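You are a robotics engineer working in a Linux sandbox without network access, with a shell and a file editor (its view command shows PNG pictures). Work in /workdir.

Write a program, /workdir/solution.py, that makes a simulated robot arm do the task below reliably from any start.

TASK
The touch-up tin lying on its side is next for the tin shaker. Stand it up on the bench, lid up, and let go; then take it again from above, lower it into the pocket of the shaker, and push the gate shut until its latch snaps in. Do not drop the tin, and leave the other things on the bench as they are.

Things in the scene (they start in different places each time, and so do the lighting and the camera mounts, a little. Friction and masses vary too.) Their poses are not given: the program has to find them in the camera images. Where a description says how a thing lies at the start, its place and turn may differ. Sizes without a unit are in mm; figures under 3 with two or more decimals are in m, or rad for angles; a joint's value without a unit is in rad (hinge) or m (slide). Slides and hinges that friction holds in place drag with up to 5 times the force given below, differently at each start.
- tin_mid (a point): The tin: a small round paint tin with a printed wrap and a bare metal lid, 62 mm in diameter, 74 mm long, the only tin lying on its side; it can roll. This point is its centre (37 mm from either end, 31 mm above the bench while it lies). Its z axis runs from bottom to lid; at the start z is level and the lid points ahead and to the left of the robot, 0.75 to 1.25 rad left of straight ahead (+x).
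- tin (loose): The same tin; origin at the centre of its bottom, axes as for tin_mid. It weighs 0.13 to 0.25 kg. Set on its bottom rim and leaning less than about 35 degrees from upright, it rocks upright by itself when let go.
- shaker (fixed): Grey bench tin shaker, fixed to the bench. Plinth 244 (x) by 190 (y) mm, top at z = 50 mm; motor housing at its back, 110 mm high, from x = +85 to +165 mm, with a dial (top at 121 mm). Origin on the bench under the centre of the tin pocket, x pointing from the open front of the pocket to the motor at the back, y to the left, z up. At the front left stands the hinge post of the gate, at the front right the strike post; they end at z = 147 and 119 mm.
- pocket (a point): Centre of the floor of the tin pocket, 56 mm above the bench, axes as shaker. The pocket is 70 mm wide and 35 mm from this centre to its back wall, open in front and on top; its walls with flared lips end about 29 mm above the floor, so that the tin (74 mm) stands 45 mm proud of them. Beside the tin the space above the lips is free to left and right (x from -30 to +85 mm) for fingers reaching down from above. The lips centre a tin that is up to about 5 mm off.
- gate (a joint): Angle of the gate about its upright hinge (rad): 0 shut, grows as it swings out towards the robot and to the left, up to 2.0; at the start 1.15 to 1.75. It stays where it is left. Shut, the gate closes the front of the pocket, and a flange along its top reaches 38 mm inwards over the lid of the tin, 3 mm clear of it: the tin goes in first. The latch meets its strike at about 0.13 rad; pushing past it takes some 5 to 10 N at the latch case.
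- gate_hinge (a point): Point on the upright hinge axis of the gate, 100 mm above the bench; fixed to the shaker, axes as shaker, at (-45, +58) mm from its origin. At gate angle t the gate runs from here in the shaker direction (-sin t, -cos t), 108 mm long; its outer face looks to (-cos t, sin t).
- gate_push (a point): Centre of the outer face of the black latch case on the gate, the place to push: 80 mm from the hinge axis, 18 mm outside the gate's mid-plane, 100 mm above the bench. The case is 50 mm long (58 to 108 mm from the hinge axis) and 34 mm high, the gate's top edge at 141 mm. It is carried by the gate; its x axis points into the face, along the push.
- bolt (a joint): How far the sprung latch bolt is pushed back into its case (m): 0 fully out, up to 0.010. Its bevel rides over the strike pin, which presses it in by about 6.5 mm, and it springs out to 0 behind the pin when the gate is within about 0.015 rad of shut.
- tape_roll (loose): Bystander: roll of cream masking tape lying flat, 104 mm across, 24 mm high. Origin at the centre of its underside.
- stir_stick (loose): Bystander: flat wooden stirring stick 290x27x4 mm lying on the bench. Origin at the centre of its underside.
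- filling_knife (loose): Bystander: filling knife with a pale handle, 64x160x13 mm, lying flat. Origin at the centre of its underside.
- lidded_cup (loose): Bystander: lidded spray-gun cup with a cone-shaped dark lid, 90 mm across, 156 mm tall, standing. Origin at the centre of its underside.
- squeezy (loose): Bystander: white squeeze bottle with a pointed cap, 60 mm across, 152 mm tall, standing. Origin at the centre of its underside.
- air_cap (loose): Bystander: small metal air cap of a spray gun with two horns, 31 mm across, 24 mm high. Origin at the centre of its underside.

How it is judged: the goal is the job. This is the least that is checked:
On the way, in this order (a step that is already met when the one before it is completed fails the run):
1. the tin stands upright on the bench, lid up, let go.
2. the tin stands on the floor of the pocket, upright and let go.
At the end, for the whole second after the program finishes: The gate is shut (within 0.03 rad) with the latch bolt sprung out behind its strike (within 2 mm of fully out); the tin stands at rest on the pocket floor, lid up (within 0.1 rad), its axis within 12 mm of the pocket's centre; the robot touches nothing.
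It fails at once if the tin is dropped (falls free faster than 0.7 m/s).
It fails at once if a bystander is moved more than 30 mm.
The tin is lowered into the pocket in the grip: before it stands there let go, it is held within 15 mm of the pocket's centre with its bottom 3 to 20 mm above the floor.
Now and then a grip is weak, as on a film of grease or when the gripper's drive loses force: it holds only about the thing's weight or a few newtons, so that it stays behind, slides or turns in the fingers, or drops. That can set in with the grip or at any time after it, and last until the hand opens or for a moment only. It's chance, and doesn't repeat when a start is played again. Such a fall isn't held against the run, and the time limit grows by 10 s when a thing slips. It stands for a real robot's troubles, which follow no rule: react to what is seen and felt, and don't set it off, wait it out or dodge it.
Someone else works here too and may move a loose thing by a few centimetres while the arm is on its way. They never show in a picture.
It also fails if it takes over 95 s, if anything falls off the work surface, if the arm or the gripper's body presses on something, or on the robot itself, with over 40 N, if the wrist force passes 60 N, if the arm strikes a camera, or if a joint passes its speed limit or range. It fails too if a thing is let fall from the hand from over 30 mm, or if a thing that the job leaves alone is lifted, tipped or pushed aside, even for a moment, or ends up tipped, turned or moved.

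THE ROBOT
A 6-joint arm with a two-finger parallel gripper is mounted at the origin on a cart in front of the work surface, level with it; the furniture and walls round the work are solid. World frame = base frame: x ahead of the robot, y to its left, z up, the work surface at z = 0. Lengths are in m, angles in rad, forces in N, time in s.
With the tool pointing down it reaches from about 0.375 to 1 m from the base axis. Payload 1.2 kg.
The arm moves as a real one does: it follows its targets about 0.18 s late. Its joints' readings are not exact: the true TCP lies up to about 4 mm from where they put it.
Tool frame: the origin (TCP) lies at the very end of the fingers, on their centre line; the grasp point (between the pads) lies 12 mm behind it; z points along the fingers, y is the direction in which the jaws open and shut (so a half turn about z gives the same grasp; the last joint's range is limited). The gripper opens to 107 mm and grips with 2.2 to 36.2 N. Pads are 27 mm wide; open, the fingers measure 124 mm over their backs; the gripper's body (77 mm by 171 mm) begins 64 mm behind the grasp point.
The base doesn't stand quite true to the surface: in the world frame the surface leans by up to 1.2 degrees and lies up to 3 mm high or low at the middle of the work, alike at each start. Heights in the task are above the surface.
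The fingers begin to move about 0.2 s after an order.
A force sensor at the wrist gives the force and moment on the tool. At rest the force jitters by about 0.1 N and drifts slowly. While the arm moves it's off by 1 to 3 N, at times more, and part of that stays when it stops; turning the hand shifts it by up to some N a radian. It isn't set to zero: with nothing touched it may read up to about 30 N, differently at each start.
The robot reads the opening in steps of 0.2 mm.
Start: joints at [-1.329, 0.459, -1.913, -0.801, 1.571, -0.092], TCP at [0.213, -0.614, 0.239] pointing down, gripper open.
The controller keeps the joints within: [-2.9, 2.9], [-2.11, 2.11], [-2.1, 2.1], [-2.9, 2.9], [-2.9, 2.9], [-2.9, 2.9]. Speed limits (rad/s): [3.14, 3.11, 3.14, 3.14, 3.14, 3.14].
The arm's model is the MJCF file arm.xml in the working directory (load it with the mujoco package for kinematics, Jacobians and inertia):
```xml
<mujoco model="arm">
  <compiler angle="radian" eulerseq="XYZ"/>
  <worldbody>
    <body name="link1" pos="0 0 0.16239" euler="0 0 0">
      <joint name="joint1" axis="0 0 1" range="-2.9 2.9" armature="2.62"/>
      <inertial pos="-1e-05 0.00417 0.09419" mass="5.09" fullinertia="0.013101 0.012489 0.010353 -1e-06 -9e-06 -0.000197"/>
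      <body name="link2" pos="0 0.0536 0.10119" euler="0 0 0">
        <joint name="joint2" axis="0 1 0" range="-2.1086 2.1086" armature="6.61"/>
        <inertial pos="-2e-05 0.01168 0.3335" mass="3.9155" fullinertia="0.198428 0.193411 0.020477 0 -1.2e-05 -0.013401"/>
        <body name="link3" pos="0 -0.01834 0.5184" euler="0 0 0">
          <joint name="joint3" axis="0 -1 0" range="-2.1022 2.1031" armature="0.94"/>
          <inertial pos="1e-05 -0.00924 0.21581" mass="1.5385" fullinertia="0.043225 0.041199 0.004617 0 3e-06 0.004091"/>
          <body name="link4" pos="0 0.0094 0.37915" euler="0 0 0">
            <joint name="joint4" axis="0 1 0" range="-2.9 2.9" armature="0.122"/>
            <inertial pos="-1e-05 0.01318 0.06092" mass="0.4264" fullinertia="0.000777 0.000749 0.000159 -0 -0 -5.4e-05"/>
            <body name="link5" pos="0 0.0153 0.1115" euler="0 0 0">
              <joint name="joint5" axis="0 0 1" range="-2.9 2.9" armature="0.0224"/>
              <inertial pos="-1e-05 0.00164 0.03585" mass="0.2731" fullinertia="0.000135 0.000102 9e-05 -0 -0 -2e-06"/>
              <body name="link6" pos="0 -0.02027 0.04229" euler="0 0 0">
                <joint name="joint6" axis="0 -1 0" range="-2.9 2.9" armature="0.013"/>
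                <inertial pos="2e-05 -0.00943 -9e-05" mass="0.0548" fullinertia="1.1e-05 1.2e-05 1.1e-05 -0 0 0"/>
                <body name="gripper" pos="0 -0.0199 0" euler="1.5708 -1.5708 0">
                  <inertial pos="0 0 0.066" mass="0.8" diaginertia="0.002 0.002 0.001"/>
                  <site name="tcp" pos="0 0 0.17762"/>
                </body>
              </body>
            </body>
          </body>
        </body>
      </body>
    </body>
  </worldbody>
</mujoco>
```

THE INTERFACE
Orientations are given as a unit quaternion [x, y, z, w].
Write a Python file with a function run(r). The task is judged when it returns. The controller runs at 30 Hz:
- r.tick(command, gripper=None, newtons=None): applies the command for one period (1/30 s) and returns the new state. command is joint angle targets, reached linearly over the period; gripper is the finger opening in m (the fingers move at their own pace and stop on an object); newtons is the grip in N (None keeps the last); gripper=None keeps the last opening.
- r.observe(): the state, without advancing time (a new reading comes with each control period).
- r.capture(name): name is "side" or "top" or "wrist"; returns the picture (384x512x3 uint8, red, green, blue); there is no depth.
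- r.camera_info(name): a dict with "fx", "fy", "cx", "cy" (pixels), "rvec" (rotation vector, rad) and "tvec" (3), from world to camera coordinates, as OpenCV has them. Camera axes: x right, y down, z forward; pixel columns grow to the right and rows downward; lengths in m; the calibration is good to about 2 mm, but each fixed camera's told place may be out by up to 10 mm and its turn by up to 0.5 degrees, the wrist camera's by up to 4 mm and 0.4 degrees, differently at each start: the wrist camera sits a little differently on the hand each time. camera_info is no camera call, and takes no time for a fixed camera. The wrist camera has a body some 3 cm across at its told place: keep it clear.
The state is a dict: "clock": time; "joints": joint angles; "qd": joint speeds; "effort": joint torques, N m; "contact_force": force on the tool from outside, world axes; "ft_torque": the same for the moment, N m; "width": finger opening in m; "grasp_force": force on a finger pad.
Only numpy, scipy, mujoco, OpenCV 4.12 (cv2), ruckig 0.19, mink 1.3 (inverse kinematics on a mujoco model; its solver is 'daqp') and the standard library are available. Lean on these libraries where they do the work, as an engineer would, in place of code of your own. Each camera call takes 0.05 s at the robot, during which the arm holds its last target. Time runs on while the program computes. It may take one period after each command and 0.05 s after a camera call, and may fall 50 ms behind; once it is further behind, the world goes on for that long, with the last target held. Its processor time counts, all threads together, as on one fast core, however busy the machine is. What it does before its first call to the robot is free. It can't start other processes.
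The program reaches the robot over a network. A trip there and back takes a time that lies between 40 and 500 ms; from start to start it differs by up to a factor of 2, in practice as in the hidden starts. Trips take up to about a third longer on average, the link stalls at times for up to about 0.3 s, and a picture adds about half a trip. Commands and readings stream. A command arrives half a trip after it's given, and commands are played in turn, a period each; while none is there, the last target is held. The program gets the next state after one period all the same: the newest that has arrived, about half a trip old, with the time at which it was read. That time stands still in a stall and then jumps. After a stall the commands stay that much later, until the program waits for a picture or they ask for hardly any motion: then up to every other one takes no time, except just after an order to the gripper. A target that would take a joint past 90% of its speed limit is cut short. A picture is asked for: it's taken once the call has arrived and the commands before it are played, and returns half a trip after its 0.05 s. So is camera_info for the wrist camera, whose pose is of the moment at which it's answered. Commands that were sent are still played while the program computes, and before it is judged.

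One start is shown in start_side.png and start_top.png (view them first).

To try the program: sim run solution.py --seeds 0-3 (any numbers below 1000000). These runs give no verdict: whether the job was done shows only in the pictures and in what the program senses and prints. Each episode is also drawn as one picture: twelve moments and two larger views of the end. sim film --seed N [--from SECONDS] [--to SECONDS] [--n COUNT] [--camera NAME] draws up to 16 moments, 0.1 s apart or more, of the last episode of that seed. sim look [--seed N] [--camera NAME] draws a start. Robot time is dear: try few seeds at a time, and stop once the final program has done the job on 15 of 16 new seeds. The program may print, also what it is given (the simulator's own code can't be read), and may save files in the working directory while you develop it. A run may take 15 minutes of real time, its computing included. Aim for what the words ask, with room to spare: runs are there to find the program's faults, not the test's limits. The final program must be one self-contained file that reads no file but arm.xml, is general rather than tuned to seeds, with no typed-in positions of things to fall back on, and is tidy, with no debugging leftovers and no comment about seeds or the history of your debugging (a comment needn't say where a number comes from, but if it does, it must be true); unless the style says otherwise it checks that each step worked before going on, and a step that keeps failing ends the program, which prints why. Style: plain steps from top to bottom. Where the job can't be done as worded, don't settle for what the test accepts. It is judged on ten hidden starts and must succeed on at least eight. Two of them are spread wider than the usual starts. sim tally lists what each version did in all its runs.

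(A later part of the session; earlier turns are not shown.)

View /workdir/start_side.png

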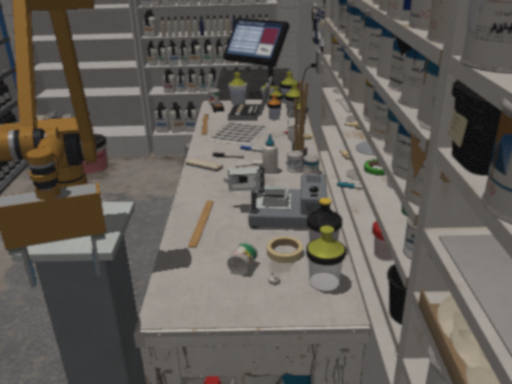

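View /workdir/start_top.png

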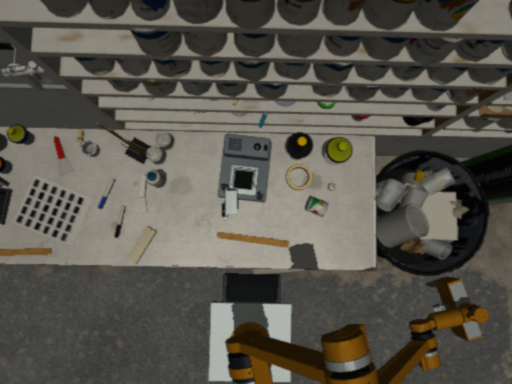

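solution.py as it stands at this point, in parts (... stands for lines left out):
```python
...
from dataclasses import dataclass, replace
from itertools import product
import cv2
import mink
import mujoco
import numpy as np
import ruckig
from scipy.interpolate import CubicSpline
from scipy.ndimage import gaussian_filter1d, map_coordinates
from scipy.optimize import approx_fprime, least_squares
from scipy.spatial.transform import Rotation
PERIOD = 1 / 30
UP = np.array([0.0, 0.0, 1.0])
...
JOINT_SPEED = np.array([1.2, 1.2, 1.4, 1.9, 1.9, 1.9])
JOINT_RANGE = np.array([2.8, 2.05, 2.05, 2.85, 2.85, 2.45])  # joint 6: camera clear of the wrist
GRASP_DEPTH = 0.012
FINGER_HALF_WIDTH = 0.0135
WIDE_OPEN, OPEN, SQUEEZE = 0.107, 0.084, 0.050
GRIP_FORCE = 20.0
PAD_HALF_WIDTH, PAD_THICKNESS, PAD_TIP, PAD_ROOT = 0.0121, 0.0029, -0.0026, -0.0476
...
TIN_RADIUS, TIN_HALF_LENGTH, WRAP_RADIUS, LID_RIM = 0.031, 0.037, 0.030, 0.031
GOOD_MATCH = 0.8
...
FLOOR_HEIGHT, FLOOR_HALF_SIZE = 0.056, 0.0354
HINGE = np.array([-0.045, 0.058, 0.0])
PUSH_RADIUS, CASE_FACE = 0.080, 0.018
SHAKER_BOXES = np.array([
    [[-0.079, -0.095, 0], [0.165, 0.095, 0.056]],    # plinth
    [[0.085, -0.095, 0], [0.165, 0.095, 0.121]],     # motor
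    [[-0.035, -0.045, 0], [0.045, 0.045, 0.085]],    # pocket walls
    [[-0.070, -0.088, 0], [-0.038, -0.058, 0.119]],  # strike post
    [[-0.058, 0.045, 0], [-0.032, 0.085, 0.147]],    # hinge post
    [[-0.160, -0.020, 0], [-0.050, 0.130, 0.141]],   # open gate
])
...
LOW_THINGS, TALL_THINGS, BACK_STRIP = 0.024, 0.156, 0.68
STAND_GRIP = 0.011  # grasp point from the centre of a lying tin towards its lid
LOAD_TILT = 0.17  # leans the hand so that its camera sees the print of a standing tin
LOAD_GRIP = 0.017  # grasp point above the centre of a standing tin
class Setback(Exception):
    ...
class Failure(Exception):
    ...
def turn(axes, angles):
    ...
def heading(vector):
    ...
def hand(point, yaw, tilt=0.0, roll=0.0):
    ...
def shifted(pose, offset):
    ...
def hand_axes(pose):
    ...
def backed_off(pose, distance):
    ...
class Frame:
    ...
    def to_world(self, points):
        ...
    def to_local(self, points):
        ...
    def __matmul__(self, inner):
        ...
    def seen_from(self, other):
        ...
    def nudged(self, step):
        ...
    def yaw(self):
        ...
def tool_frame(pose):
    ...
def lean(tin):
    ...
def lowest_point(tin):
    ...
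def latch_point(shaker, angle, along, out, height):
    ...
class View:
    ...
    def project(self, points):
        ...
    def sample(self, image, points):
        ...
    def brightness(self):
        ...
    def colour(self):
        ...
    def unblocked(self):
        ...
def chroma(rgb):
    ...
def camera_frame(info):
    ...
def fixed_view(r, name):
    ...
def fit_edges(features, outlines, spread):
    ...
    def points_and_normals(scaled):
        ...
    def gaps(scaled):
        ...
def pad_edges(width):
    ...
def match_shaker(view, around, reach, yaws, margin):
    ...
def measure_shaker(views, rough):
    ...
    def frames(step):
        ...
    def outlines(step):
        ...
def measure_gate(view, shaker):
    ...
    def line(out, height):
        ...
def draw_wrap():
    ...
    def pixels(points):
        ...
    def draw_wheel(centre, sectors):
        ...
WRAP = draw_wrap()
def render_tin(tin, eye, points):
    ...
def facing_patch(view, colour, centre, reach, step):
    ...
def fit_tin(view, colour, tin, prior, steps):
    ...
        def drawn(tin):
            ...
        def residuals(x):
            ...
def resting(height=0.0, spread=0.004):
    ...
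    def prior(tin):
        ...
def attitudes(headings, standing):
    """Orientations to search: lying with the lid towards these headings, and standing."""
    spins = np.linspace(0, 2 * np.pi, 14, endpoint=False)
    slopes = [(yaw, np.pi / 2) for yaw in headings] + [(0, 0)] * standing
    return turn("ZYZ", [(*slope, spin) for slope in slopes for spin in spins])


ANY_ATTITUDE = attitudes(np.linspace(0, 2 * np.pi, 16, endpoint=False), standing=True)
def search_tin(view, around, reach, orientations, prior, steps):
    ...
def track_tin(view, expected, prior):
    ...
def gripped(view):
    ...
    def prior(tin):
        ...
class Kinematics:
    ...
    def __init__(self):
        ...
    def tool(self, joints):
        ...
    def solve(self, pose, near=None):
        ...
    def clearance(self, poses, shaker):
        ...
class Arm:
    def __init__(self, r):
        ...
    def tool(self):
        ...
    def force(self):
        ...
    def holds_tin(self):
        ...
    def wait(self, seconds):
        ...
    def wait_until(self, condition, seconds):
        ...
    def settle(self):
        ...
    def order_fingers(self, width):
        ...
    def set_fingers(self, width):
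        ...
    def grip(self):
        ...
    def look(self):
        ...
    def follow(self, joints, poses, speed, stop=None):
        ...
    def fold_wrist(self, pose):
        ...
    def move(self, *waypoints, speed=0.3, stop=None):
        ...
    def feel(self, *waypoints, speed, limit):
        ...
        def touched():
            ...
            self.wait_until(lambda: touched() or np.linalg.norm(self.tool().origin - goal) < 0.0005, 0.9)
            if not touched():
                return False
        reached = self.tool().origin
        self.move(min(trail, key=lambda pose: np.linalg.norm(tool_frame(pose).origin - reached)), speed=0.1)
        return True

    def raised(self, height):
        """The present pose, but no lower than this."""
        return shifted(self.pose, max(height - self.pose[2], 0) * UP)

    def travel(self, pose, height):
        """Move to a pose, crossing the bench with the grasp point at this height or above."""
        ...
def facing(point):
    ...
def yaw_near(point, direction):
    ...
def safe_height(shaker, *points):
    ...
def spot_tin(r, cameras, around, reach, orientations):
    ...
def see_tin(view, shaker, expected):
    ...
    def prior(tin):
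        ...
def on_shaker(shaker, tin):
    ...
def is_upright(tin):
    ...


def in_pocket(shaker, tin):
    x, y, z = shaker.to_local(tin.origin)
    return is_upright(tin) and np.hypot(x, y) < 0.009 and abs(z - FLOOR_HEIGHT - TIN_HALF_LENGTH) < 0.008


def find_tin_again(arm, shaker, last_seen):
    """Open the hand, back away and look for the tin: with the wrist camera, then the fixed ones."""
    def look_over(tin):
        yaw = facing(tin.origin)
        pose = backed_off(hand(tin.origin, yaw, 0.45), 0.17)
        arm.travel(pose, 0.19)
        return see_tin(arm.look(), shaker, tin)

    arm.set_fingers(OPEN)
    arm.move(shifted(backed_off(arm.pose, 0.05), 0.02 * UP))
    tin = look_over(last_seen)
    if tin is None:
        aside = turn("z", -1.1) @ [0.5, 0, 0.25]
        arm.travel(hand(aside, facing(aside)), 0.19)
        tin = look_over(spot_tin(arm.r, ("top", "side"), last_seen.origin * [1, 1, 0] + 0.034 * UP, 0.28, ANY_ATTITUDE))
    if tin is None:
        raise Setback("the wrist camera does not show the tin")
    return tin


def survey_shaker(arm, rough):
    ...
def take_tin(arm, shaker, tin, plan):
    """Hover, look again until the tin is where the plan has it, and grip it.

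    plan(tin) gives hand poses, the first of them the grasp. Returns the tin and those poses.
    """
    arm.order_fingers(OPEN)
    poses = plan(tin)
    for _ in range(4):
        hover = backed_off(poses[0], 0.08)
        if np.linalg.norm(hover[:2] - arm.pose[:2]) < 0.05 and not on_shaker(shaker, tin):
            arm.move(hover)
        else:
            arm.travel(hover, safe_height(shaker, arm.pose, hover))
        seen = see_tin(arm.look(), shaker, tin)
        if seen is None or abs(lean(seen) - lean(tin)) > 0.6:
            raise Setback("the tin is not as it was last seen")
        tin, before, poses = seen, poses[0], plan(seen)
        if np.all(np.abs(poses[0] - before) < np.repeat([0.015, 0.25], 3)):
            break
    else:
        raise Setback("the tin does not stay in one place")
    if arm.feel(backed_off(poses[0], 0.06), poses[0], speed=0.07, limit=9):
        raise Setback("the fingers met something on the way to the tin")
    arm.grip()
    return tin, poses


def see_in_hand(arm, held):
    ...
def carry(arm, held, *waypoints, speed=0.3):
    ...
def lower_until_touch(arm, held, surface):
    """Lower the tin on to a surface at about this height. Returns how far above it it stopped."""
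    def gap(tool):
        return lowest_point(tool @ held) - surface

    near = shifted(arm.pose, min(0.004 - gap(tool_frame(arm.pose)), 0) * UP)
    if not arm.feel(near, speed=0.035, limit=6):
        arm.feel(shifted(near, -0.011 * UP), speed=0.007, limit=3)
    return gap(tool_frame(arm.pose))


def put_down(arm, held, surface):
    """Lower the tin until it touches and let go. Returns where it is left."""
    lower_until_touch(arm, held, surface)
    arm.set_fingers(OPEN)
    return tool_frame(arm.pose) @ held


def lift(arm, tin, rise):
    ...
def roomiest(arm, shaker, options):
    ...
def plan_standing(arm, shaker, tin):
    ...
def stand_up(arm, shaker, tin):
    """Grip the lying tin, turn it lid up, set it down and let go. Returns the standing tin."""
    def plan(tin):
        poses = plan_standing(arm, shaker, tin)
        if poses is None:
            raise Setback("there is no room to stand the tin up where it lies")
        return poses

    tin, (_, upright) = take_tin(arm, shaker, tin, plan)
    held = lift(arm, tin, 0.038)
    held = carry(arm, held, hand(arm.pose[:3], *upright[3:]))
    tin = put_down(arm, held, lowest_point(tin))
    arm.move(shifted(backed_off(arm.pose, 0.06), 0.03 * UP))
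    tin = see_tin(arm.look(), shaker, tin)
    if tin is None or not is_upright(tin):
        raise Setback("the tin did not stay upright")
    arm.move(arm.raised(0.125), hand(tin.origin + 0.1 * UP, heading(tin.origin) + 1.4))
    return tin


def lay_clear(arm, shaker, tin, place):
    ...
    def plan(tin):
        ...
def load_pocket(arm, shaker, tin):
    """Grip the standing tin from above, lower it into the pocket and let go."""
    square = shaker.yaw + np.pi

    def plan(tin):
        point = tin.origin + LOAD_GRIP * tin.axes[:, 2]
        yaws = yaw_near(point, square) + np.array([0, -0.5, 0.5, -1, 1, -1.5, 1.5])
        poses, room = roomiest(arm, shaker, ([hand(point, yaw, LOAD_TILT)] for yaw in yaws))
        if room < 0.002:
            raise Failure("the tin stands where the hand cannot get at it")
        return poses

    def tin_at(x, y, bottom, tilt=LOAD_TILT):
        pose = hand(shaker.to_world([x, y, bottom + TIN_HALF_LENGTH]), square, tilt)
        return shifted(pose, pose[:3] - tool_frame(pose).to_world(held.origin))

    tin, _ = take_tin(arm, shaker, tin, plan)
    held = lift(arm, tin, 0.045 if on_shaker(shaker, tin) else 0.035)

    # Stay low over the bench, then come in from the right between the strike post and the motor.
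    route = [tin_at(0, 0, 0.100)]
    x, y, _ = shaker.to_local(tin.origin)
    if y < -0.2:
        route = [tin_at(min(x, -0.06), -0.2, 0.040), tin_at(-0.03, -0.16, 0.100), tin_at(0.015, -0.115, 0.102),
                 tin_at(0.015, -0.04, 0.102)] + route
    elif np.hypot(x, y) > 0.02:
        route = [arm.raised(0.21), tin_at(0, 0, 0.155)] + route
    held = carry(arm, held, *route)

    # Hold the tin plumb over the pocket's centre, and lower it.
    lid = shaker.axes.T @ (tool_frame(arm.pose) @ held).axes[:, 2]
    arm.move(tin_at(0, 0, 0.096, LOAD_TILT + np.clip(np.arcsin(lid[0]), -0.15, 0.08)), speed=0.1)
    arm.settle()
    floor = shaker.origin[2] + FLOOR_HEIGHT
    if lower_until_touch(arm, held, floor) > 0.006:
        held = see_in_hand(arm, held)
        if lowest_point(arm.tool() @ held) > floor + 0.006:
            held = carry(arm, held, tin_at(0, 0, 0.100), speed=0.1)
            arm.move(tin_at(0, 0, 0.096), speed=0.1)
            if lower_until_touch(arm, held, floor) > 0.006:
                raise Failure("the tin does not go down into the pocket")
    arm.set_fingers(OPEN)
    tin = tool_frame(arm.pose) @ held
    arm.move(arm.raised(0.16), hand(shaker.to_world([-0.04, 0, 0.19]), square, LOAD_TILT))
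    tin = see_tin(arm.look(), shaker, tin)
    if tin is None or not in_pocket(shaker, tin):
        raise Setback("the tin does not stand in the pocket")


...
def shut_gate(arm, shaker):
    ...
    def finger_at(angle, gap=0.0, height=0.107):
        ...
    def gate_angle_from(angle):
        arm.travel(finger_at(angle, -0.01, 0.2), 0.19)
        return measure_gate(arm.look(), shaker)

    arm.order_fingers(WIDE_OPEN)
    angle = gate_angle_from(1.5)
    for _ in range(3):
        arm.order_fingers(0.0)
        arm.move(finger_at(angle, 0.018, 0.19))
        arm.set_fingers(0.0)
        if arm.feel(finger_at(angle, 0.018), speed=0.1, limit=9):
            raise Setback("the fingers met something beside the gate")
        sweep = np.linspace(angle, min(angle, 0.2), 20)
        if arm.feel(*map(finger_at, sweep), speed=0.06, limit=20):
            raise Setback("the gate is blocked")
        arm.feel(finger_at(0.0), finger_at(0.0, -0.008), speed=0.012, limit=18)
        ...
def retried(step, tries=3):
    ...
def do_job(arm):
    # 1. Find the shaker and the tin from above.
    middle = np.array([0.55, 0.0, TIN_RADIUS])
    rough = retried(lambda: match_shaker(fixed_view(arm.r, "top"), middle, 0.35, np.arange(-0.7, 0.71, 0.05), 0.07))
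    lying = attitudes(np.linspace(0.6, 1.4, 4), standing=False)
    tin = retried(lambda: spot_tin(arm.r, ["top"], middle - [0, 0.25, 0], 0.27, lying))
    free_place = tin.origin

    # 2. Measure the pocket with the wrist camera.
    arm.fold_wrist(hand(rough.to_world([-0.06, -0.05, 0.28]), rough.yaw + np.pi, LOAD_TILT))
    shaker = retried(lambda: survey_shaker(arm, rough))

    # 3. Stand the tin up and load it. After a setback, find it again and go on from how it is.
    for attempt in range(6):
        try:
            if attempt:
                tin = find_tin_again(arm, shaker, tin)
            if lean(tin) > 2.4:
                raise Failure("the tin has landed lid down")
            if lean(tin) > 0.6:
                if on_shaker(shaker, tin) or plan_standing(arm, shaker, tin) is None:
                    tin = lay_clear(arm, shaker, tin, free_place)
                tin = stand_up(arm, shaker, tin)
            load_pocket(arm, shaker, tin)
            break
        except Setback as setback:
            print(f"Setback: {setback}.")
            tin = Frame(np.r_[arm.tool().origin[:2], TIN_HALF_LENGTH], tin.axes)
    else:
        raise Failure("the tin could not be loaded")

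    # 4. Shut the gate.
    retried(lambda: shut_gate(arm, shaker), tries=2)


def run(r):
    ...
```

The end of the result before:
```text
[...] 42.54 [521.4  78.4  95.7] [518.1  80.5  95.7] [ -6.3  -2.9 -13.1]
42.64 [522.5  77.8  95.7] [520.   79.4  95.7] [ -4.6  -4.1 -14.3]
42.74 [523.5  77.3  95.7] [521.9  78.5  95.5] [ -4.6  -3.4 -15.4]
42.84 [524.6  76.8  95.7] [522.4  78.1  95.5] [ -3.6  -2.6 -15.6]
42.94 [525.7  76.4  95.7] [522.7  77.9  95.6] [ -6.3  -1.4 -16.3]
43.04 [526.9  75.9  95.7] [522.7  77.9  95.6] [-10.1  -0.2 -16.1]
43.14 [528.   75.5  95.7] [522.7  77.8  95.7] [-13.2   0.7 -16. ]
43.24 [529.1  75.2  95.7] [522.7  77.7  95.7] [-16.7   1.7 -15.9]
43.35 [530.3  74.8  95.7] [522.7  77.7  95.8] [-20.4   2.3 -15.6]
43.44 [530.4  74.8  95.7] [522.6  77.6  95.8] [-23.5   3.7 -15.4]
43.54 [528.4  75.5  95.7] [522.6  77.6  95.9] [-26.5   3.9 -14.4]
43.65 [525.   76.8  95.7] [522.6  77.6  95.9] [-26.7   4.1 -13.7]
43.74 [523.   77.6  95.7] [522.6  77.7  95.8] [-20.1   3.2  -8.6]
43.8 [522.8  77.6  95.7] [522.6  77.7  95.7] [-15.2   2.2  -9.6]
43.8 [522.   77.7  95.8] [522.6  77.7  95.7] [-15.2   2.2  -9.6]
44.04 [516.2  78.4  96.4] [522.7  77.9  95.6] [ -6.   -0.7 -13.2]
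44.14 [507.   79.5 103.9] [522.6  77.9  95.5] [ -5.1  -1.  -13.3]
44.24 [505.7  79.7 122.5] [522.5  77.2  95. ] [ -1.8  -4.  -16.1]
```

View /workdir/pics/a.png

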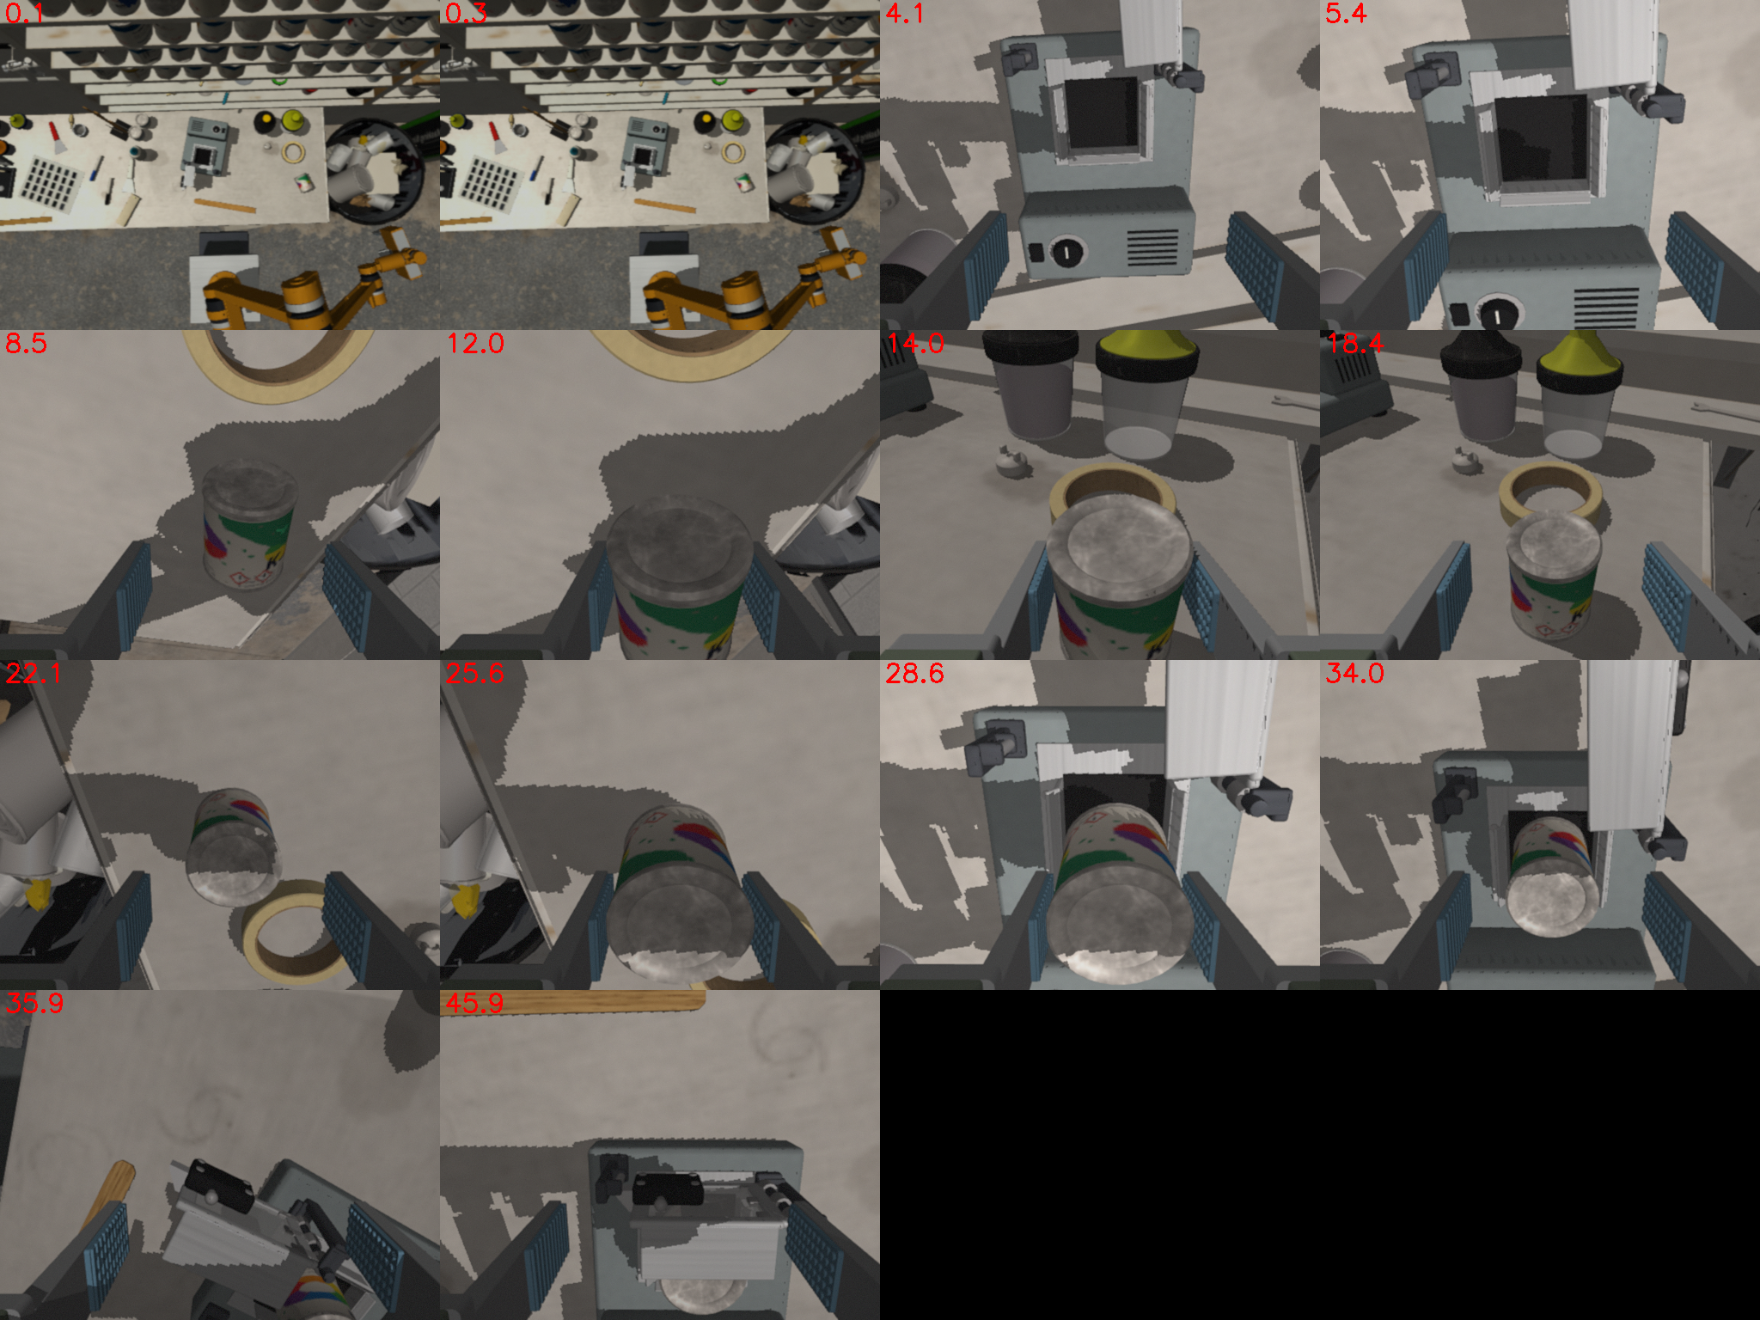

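```bash
cd /workdir; python - <<'E'
s=open('solution.py').read()
def rep(a,b):
    global s
    assert s.count(a)==1,(a,s.count(a));s=s.replace(a,b)
a=s.index("    def feel(");b=s.index("    def raised(")
s=s[:a]+'''    def feel(self, *waypoints, speed, limit, holding=False):
        """Move until the force changes by `limit`, then ease off. Returns whether it did."""
        before, trail = self.force(), [(self.joints, self.pose)]

        def touched():
            trail.append((self.joints, self.pose))
            return np.linalg.norm(self.force() - before) > limit or (holding and not self.holds_tin())

        if self.move(*waypoints, speed=speed, stop=touched):
            goal = tool_frame(self.pose).origin
            self.wait_until(lambda: touched() or np.linalg.norm(self.tool().origin - goal) < 0.0005, 0.9)
            if not touched():
                return False
        reached, self.pose = min(trail, key=lambda step: np.linalg.norm(step[0] - self.state["joints"]))
        ticks = max(3, int(np.max(np.abs(reached - self.joints) / JOINT_SPEED) / PERIOD) + 1)
        for self.joints in np.linspace(self.joints, reached, ticks + 1)[1:]:
            self.wait(PERIOD)
        return True

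'''+s[b:]
rep('''    if not arm.feel(near, speed=0.035, limit=6):
        arm.feel(shifted(near, -0.011 * UP), speed=0.007, limit=3)
''','''    if not arm.feel(near, speed=0.025, limit=6, holding=True):
        arm.feel(shifted(near, -0.011 * UP), speed=0.007, limit=3, holding=True)
    if not arm.holds_tin():
        raise Setback("the tin slipped out of the fingers")
''')
rep("poses[0], speed=0.07, limit=9","poses[0], speed=0.05, limit=7")
rep('''    arm.set_fingers(OPEN)
    arm.move(shifted(backed_off(arm.pose, 0.05), 0.02 * UP))
    tin = look_over(last_seen)
''','''    if arm.holds_tin():
        arm.feel(hand([*arm.pose[:2], 0.028], *arm.pose[3:]), speed=0.02, limit=4, holding=True)
    arm.set_fingers(OPEN)
    if arm.pose[2] < 0.15:
        arm.move(shifted(backed_off(arm.pose, 0.05), 0.03 * UP))
    straighten(arm)
    tin = look_over(last_seen)
''')
rep('''def find_tin_again(arm, shaker, last_seen):
    """Open the hand, back away''','''def straighten(arm):
    """Bring a hand that leans far over up above the bench, pointing down."""
    if arm.pose[4] < -0.3:
        point = arm.pose[:3] + 0.06 * hand_axes(arm.pose)[:, 2] * [1, 1, 0]
        arm.move(arm.raised(0.125), hand([*point[:2], 0.14], heading(point) + 1.4))


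def find_tin_again(arm, shaker, last_seen):
    """Let go, back away''')
rep("    arm.move(arm.raised(0.125), hand(tin.origin + 0.1 * UP, heading(tin.origin) + 1.4))\n","    straighten(arm)\n")
rep("route = [tin_at(0, 0, 0.100)]","above = 0.110  # height of the tin's bottom: it clears the lips even if it slides in the fingers\n    route = [tin_at(0, 0, above)]")
rep('''tin_at(-0.03, -0.16, 0.100), tin_at(0.015, -0.115, 0.102),
                 tin_at(0.015, -0.04, 0.102)] + route''','''tin_at(-0.03, -0.16, above), tin_at(0.015, -0.115, above),
                 tin_at(0.015, -0.04, above)] + route''')
rep("carry(arm, held, tin_at(0, 0, 0.100), speed=0.1)","carry(arm, held, arm.raised(arm.pose[2] + 0.03), speed=0.1)")
rep("speed=0.012, limit=18","speed=0.012, limit=16")
rep("attitudes(np.linspace(0.6, 1.4, 4), standing=False)","attitudes(np.linspace(-0.2, 2.2, 7), standing=False)")
rep("[(0, 0)] * standing","[(0, 0), (0, np.pi)] * standing")
rep("and standing.","and on either end.")
rep("free_place = tin.origin\n","free_place = np.minimum(tin.origin, [BACK_STRIP - 0.16, rough.origin[1] - 0.27, TIN_RADIUS])\n")
open('solution.py','w').write(s)
E
cat > mock.py <<'E'
import sys,numpy as np,solution as S,io,contextlib,collections
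from solution import *
K=Kinematics();Q0=np.array([-1.329,0.459,-1.913,-0.801,1.571,-0.092])
class R:
    def __init__(s,rng,slip):
        s.rng=rng;s.q=Q0.copy();s.t=0;s.w=.107;s.goal=.107;s.held=None;s.vmax=0;s.slip=slip;s.room=1;s.gate=rng.uniform(1.,1.95);s.maxx=0;s.heldt=0;s.qd=np.zeros(6)
        s.sh=Frame(np.array([rng.uniform(.57,.66),rng.uniform(.02,.19),0]),turn('z',rng.uniform(-.4,.3)))
        s.tin=Frame(np.array([rng.uniform(.35,.59),rng.uniform(-.41,min(-.12,s.sh.origin[1]-.22)),.031]),turn('ZYZ',[rng.uniform(.2,1.8),np.pi/2,0]));s.t0=s.tin
    def observe(s): return dict(clock=s.t,joints=s.q,qd=s.qd,contact_force=s.f(),width=s.w)
    def surf(s): return .056 if on_shaker(s.sh,s.tin) else 0
    def f(s): return np.array([0,0,max(0,s.surf()-lowest_point(s.tin))*5000 if s.held else 0])
    def camera_info(s,n): return dict(rvec=np.zeros(3),tvec=np.zeros(3))
    def capture(s,n): s.t+=.5
    def rest(s,wild):
        o=s.tin.origin.copy();up=lean(s.tin)<.6;az=heading(s.tin.axes[:,2])
        if wild and not on_shaker(s.sh,s.tin) and s.rng.random()<.6: up=False;az=s.rng.uniform(-3.14,3.14)
        o[2]=s.surf()+(.037 if up else .031);s.tin=Frame(o,np.eye(3) if up else turn('ZYZ',[az,np.pi/2,0]));s.held=None
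    def tick(s,q,gripper=None,newtons=None):
        s.qd=(q-s.q)*30;s.vmax=max(s.vmax,abs(s.qd).max());s.q=q.copy();s.t+=1/30;T=K.tool(q)
        s.maxx=max(s.maxx,K.configuration.data.body('link4').xpos[0])
        if gripper is not None:s.goal=gripper
        s.w+=np.clip(s.goal-s.w,-.003,.003)
        if s.held:
            s.tin=T@s.held;s.heldt+=1/30
            if s.slip and s.heldt>s.slip: s.slip=0;s.rest(True);s.w=.05
            elif s.goal>.07:s.rest(False)
            else:s.w=.0616
        elif s.goal==.05 and .058<s.w<.0625 and np.linalg.norm(s.tin.origin-T.origin)<.03: s.held=s.tin.seen_from(T);s.w=.0616
        return s.observe()
def one(seed,slip):
    rng=np.random.default_rng(seed);r=R(rng,rng.uniform(.3,12) if slip else 0)
    S.match_shaker=lambda *a:r.sh;S.measure_shaker=lambda v,x:(r.sh,Frame(np.zeros(3),np.eye(3)));S.spot_tin=lambda *a:r.tin;S.see_tin=lambda *a:r.tin
    S.track_tin=lambda *a:r.tin
    g=iter([r.gate,0,0,0]);S.measure_gate=lambda *a:next(g)
    b=io.StringIO()
    with contextlib.redirect_stdout(b):S.run(r)
    return r,b.getvalue()
if __name__=='__main__':
  for slip in (0,1):
    ts=[];bad=0
    for seed in range(int(sys.argv[1])):
        r,o=one(seed,slip);ts.append((r.t,r.vmax,r.maxx))
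        if 'Done' not in o or o.count('Setback')>slip: bad+=1;print(slip,seed,r.sh.origin.round(2),round(r.sh.yaw,2),'tin',r.t0.origin.round(2),round(heading(r.t0.axes[:,2]),2),'gate',round(r.gate,2),'now',r.sh.to_local(r.tin.origin).round(2),round(lean(r.tin),1),list(dict.fromkeys(o.split('\n')))[:4])
    print('slip',slip,'bad',bad,np.mean(ts,0),np.max(ts,0))
E
OMP_NUM_THREADS=1 python mock.py 100
```

```text
0 11 [0.61 0.12 0.  ] -0.38 tin [ 0.39 -0.14  0.03] 0.31 gate 1.12 now [-0.12 -0.33  0.03] 1.6 ['Setback: the hand cannot reach [ 0.43 -0.13  0.18  0.33  0.42  0.13].', 'Setback: the hand cannot reach [ 0.43 -0.13  0.18  0.34  0.42  0.13].', 'Setback: the hand cannot reach [ 0.43 -0.14  0.18  0.32  0.42  0.13].', 'Setback: the hand cannot reach [0.39 0.08 0.19 3.34 0.45 0.  ].']
0 13 [0.65 0.16 0.  ] -0.22 tin [ 0.37 -0.14  0.03] 1.18 gate 1.82 now [-0.21 -0.34  0.04] 0.0 ['Setback: the hand cannot reach [ 0.33 -0.16  0.11  0.68 -1.07  0.  ].', 'Stopped: the tin could not be loaded.', '']
0 31 [0.58 0.13 0.  ] -0.07 tin [ 0.51 -0.4   0.03] 0.28 gate 1.86 now [-0.03 -0.54  0.03] 1.6 ['Setback: the hand cannot reach [ 0.55 -0.34  0.19  0.48  0.33 -0.12].', 'Setback: the hand cannot reach [ 0.54 -0.35  0.19  0.46  0.35 -0.12].', 'Setback: the hand cannot reach [0.39 0.09 0.19 3.37 0.45 0.  ].', 'Stopped: the tin could not be loaded.']
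0 35 [0.61 0.18 0.  ] 0.26 tin [ 0.37 -0.41  0.03] 0.93 gate 1.32 now [-0.37 -0.5   0.07] 0.0 ['Setback: the hand cannot reach [ 0.32 -0.16  0.09  3.4   0.17  0.  ].', 'Stopped: the tin could not be loaded.', '']
0 42 [0.61 0.17 0.  ] 0.09 tin [ 0.37 -0.13  0.03] 1.42 gate 1.74 now [-0.26 -0.26  0.04] 0.0 ['Setback: the hand cannot reach [ 0.33 -0.15  0.11  0.7  -1.07  0.  ].', 'Stopped: the tin could not be loaded.', '']
0 59 [0.64 0.04 0.  ] -0.14 tin [ 0.39 -0.37  0.03] 0.21 gate 1.56 now [-0.19 -0.44  0.03] 1.6 ['Setback: the hand cannot reach [ 0.46 -0.33  0.19  0.41  0.48  0.  ].', 'Setback: the hand cannot reach [ 0.45 -0.34  0.19  0.38  0.5   0.  ].', 'Setback: the hand cannot reach [ 0.44 -0.35  0.19  0.33  0.5   0.  ].', 'Setback: the hand cannot reach [0.4  0.03 0.19 3.2  0.45 0.  ].']
0 66 [0.63 0.03 0.  ] 0.04 tin [ 0.46 -0.22  0.03] 0.36 gate 1.88 now [-0.18 -0.25  0.03] 1.6 ['Setback: the hand cannot reach [ 0.5  -0.2   0.17  0.37  0.34 -0.13].', 'Setback: the hand cannot reach [0.4  0.02 0.19 3.19 0.45 0.  ].', 'Stopped: the tin could not be loaded.', '']
0 74 [0.62 0.13 0.  ] 0.07 tin [ 0.49 -0.26  0.03] 0.21 gate 1.85 now [-0.16 -0.38  0.03] 1.6 ['Setback: the hand cannot reach [ 0.52 -0.25  0.18  0.21  0.26  0.  ].', 'Setback: the hand cannot reach [ 0.52 -0.25  0.17  0.21  0.26  0.  ].', 'Setback: the hand cannot reach [0.39 0.09 0.19 3.36 0.45 0.  ].', 'Stopped: the tin could not be loaded.']
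0 88 [0.63 0.14 0.  ] 0.08 tin [ 0.51 -0.37  0.03] 0.48 gate 1.2 now [-0.17 -0.5   0.03] 1.6 ['Setback: the hand cannot reach [ 0.55 -0.33  0.19  0.55  0.41 -0.13].', 'Setback: the hand cannot reach [ 0.54 -0.33  0.19  0.56  0.42 -0.13].', 'Setback: the hand cannot reach [ 0.54 -0.34  0.19  0.52  0.42 -0.13].', 'Setback: the hand cannot reach [0.39 0.09 0.19 3.36 0.45 0.  ].']
0 92 [0.58 0.08 0.  ] -0.17 tin [ 0.36 -0.18  0.03] 0.26 gate 1.57 now [-0.17 -0.29  0.03] 1.6 ['Setback: the hand cannot reach [ 0.41 -0.17  0.18  0.28  0.5   0.13].', 'Setback: the hand cannot reach [0.4  0.06 0.19 3.28 0.45 0.  ].', 'Stopped: the tin could not be loaded.', '']
0 97 [0.61 0.11 0.  ] 0.28 tin [ 0.39 -0.19  0.03] 0.25 gate 1.64 now [-0.29 -0.23  0.03] 1.6 ['Setback: the hand cannot reach [ 0.45 -0.18  0.19  0.34  0.49  0.13].', 'Setback: the hand cannot reach [ 0.45 -0.18  0.19  0.34  0.5   0.13].', 'Setback: the hand cannot reach [ 0.44 -0.19  0.19  0.3   0.5   0.13].', 'Setback: the hand cannot reach [0.39 0.07 0.19 3.32 0.45 0.  ].']
slip 0 bad 11 [41.61633333  1.90159627  0.74771412] [78.83333333  1.92692265  0.80954192]
1 2 [0.64 0.04 0.  ] 0.02 tin [ 0.52 -0.37  0.03] 0.29 gate 1.28 now [-0.13 -0.4   0.03] 1.6 ['Setback: the hand cannot reach [ 0.57 -0.31  0.19  0.53  0.33 -0.12].', 'Setback: the hand cannot reach [ 0.56 -0.31  0.19  0.54  0.35 -0.12].', 'Setback: the hand cannot reach [ 0.55 -0.32  0.19  0.49  0.35 -0.12].', 'Setback: the hand cannot reach [0.4  0.02 0.19 3.2  0.45 0.  ].']
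1 6 [0.6  0.08 0.  ] 0.29 tin [ 0.5  -0.23  0.03] 0.73 gate 1.33 now [-0.   -0.13  0.07] 0.0 ['Setback: the tin slipped out of the fingers.', 'Setback: the hand cannot reach [ 0.64 -0.04  0.2   4.92  0.17  0.  ].', 'Stopped: the tin could not be loaded.', '']
1 11 [0.62 0.02 0.  ] -0.3 tin [ 0.57 -0.39  0.03] 0.41 gate 1.47 now [ 0.07 -0.42  0.03] 1.6 ['Setback: the hand cannot reach [ 0.58 -0.33  0.19  0.76  0.02  0.  ].', 'Setback: the hand cannot reach [ 0.57 -0.35  0.19  0.71  0.05  0.  ].', 'Setback: the hand cannot reach [ 0.56 -0.36  0.19  0.66  0.04  0.  ].', 'Setback: the hand cannot reach [ 0.56 -0.36  0.19  0.62  0.03  0.  ].']
1 16 [0.58 0.08 0.  ] 0.04 tin [ 0.36 -0.17  0.03] 1.57 gate 1.41 now [-0.23 -0.23  0.04] 0.0 ['Setback: the hand cannot reach [ 0.31 -0.19  0.11  0.57 -1.07  0.  ].', 'Setback: the hand cannot reach [ 0.32 -0.19  0.11  0.57 -1.07  0.  ].', 'Stopped: the tin could not be loaded.', '']
1 25 [0.59 0.08 0.  ] -0.4 tin [ 0.4  -0.14  0.03] 1.46 gate 1.0 now [-0.09 -0.27  0.03] 1.6 ['Setback: the tin slipped out of the fingers.', 'Setback: the hand cannot reach [ 0.35 -0.11  0.19  2.45  0.35  0.  ].', 'Setback: the hand cannot reach [ 0.35 -0.11  0.2   2.47  0.35  0.  ].', 'Stopped: the tin could not be loaded.']
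1 27 [0.58 0.08 0.  ] 0.25 tin [ 0.54 -0.41  0.03] 0.52 gate 1.3 now [-0.16 -0.46  0.03] 1.6 ['Setback: the hand cannot reach [ 0.57 -0.36  0.19  0.65  0.33 -0.12].', 'Setback: the hand cannot reach [ 0.56 -0.36  0.19  0.65  0.35 -0.12].', 'Setback: the hand cannot reach [ 0.56 -0.37  0.19  0.61  0.34 -0.13].', 'Setback: the hand cannot reach [0.4  0.05 0.19 3.27 0.45 0.  ].']
1 29 [0.62 0.07 0.  ] -0.31 tin [ 0.35 -0.31  0.03] 0.81 gate 1.48 now [-0.14 -0.44  0.03] 1.6 ['Setback: the tin slipped out of the fingers.', 'Setback: the hand cannot reach [ 0.31 -0.26  0.19  2.36  0.45  0.  ].', 'Setback: the hand cannot reach [ 0.32 -0.24  0.19  2.41  0.45  0.  ].', 'Setback: the hand cannot reach [ 0.33 -0.23  0.19  2.54  0.45  0.  ].']
1 35 [0.65 0.18 0.  ] -0.33 tin [ 0.35 -0.28  0.03] 1.65 gate 1.44 now [-0.14 -0.52  0.04] 0.0 ['Setback: the tin slipped out of the fingers.', 'Setback: the hand cannot reach [ 0.31 -0.23  0.19  2.27  0.39  0.  ].', 'Setback: the hand cannot reach [ 0.31 -0.23  0.19  2.28  0.39  0.  ].', 'Stopped: the tin could not be loaded.']
1 38 [0.63 0.13 0.  ] 0.25 tin [ 0.36 -0.17  0.03] 0.99 gate 1.24 now [-0.26 -0.19  0.03] 1.6 ['Setback: the tin slipped out of the fingers.', 'Setback: the hand cannot reach [ 0.37 -0.1   0.19  2.95  0.41  0.  ].', 'Setback: the hand cannot reach [ 0.37 -0.11  0.19  2.99  0.39  0.  ].', 'Stopped: the tin could not be loaded.']
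1 39 [0.58 0.07 0.  ] 0.01 tin [ 0.54 -0.37  0.03] 0.57 gate 1.51 now [-0.04 -0.44  0.03] 1.6 ['Setback: the hand cannot reach [ 0.57 -0.34  0.18  0.58  0.34 -0.13].', 'Setback: the hand cannot reach [0.39 0.05 0.19 3.27 0.45 0.  ].', 'Stopped: the tin could not be loaded.', '']
1 49 [0.61 0.13 0.  ] 0.06 tin [ 0.35 -0.18  0.03] 1.79 gate 1.56 now [-0.27 -0.28  0.04] 0.0 ['Setback: the hand cannot reach [ 0.31 -0.2   0.11  0.54 -1.07 -0.  ].', 'Stopped: the tin could not be loaded.', '']
1 59 [0.58 0.08 0.  ] -0.27 tin [ 0.39 -0.41  0.03] 1.76 gate 1.78 now [-0.02 -0.15  0.03] 1.6 ['Setback: the tin slipped out of the fingers.', 'Stopped: the tin lies where the hand cannot get at it.', '']
1 63 [0.59 0.11 0.  ] -0.26 tin [ 0.39 -0.3   0.03] 0.66 gate 1.94 now [-0.02 -0.15  0.03] 1.6 ['Setback: the tin slipped out of the fingers.', 'Stopped: the tin lies where the hand cannot get at it.', '']
1 71 [0.64 0.13 0.  ] -0.26 tin [ 0.36 -0.26  0.03] 0.52 gate 1.5 now [-0.16 -0.44  0.03] 1.6 ['Setback: the tin slipped out of the fingers.', 'Setback: the hand cannot reach [ 0.32 -0.21  0.19  2.4   0.41  0.  ].', 'Setback: the hand cannot reach [ 0.32 -0.21  0.19  2.41  0.41  0.  ].', 'Stopped: the tin could not be loaded.']
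1 72 [0.59 0.04 0.  ] 0.1 tin [ 0.42 -0.28  0.03] 0.28 gate 1.01 now [-0.2  -0.3   0.03] 1.6 ['Setback: the hand cannot reach [ 0.46 -0.26  0.17  0.28  0.42 -0.13].', 'Setback: the hand cannot reach [0.4  0.03 0.19 3.21 0.45 0.  ].', 'Stopped: the tin could not be loaded.', '']
1 73 [0.59 0.19 0.  ] -0.25 tin [ 0.36 -0.16  0.03] 0.47 gate 1.29 now [-0.14 -0.28  0.04] 0.0 ['Setback: the tin slipped out of the fingers.', 'Setback: the hand cannot reach [ 0.36 -0.04  0.19  2.95  0.29  0.  ].', 'Setback: the hand cannot reach [ 0.36 -0.04  0.19  2.94  0.28  0.  ].', 'Stopped: the tin could not be loaded.']
1 83 [0.63 0.07 0.  ] -0.16 tin [ 0.41 -0.18  0.03] 0.85 gate 1.04 now [-0.17 -0.27  0.03] 1.6 ['Setback: the tin slipped out of the fingers.', 'Setback: the hand cannot reach [ 0.36 -0.14  0.19  2.62  0.41  0.  ].', 'Stopped: the tin could not be loaded.', '']
1 86 [0.63 0.08 0.  ] -0.14 tin [ 0.54 -0.15  0.03] 0.41 gate 1.17 now [-0.05 -0.24  0.03] 1.6 ['Setback: the hand cannot reach [ 0.57 -0.13  0.18  0.43  0.26  0.  ].', 'Setback: the hand cannot reach [0.39 0.05 0.19 3.28 0.45 0.  ].', 'Stopped: the tin could not be loaded.', '']
1 90 [0.62 0.09 0.  ] 0.09 tin [ 0.38 -0.21  0.03] 1.57 gate 1.65 now [-0.26 -0.27  0.03] 1.6 ['Setback: the fingers did not close on the tin.', 'Setback: the hand cannot reach [ 0.34 -0.18  0.19  2.85  0.36  0.  ].', 'Setback: the hand cannot reach [ 0.33 -0.18  0.2   2.82  0.36  0.  ].', 'Setback: the hand cannot reach [ 0.32 -0.18  0.2   2.85  0.35  0.  ].']
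1 92 [0.6  0.08 0.  ] -0.37 tin [ 0.56 -0.4   0.03] 0.2 gate 1.07 now [ 0.13 -0.46  0.03] 1.6 ['Setback: the hand cannot reach [ 0.56 -0.37  0.19  0.38  0.01  0.  ].', 'Setback: the hand cannot reach [ 0.55 -0.37  0.19  0.42  0.03  0.  ].', 'Setback: the hand cannot reach [ 0.55 -0.38  0.19  0.37  0.02  0.  ].', 'Setback: the hand cannot reach [0.4  0.05 0.19 3.27 0.45 0.  ].']
1 93 [0.61 0.09 0.  ] 0.06 tin [ 0.36 -0.13  0.03] 0.9 gate 1.52 now [-0.25 -0.2   0.04] 0.0 ['Setback: the hand cannot reach [ 0.33 -0.16  0.11  0.67 -1.07  0.  ].', 'Setback: the hand cannot reach [ 0.34 -0.15  0.11  0.67 -1.07  0.  ].', 'Stopped: the tin could not be loaded.', '']
1 97 [0.62 0.19 0.  ] -0.27 tin [ 0.53 -0.4   0.03] 0.28 gate 1.41 now [ 0.07 -0.59  0.03] 1.6 ['Setback: the hand cannot reach [ 0.56 -0.35  0.19  0.42  0.25 -0.12].', 'Setback: the hand cannot reach [ 0.56 -0.35  0.19  0.46  0.27 -0.12].', 'Setback: the hand cannot reach [ 0.55 -0.36  0.19  0.42  0.27 -0.12].', 'Setback: the hand cannot reach [0.38 0.12 0.19 3.44 0.45 0.  ].']
slip 1 bad 22 [47.57        1.90296642  0.74238094] [80.6         1.93930545  0.79619513]
```

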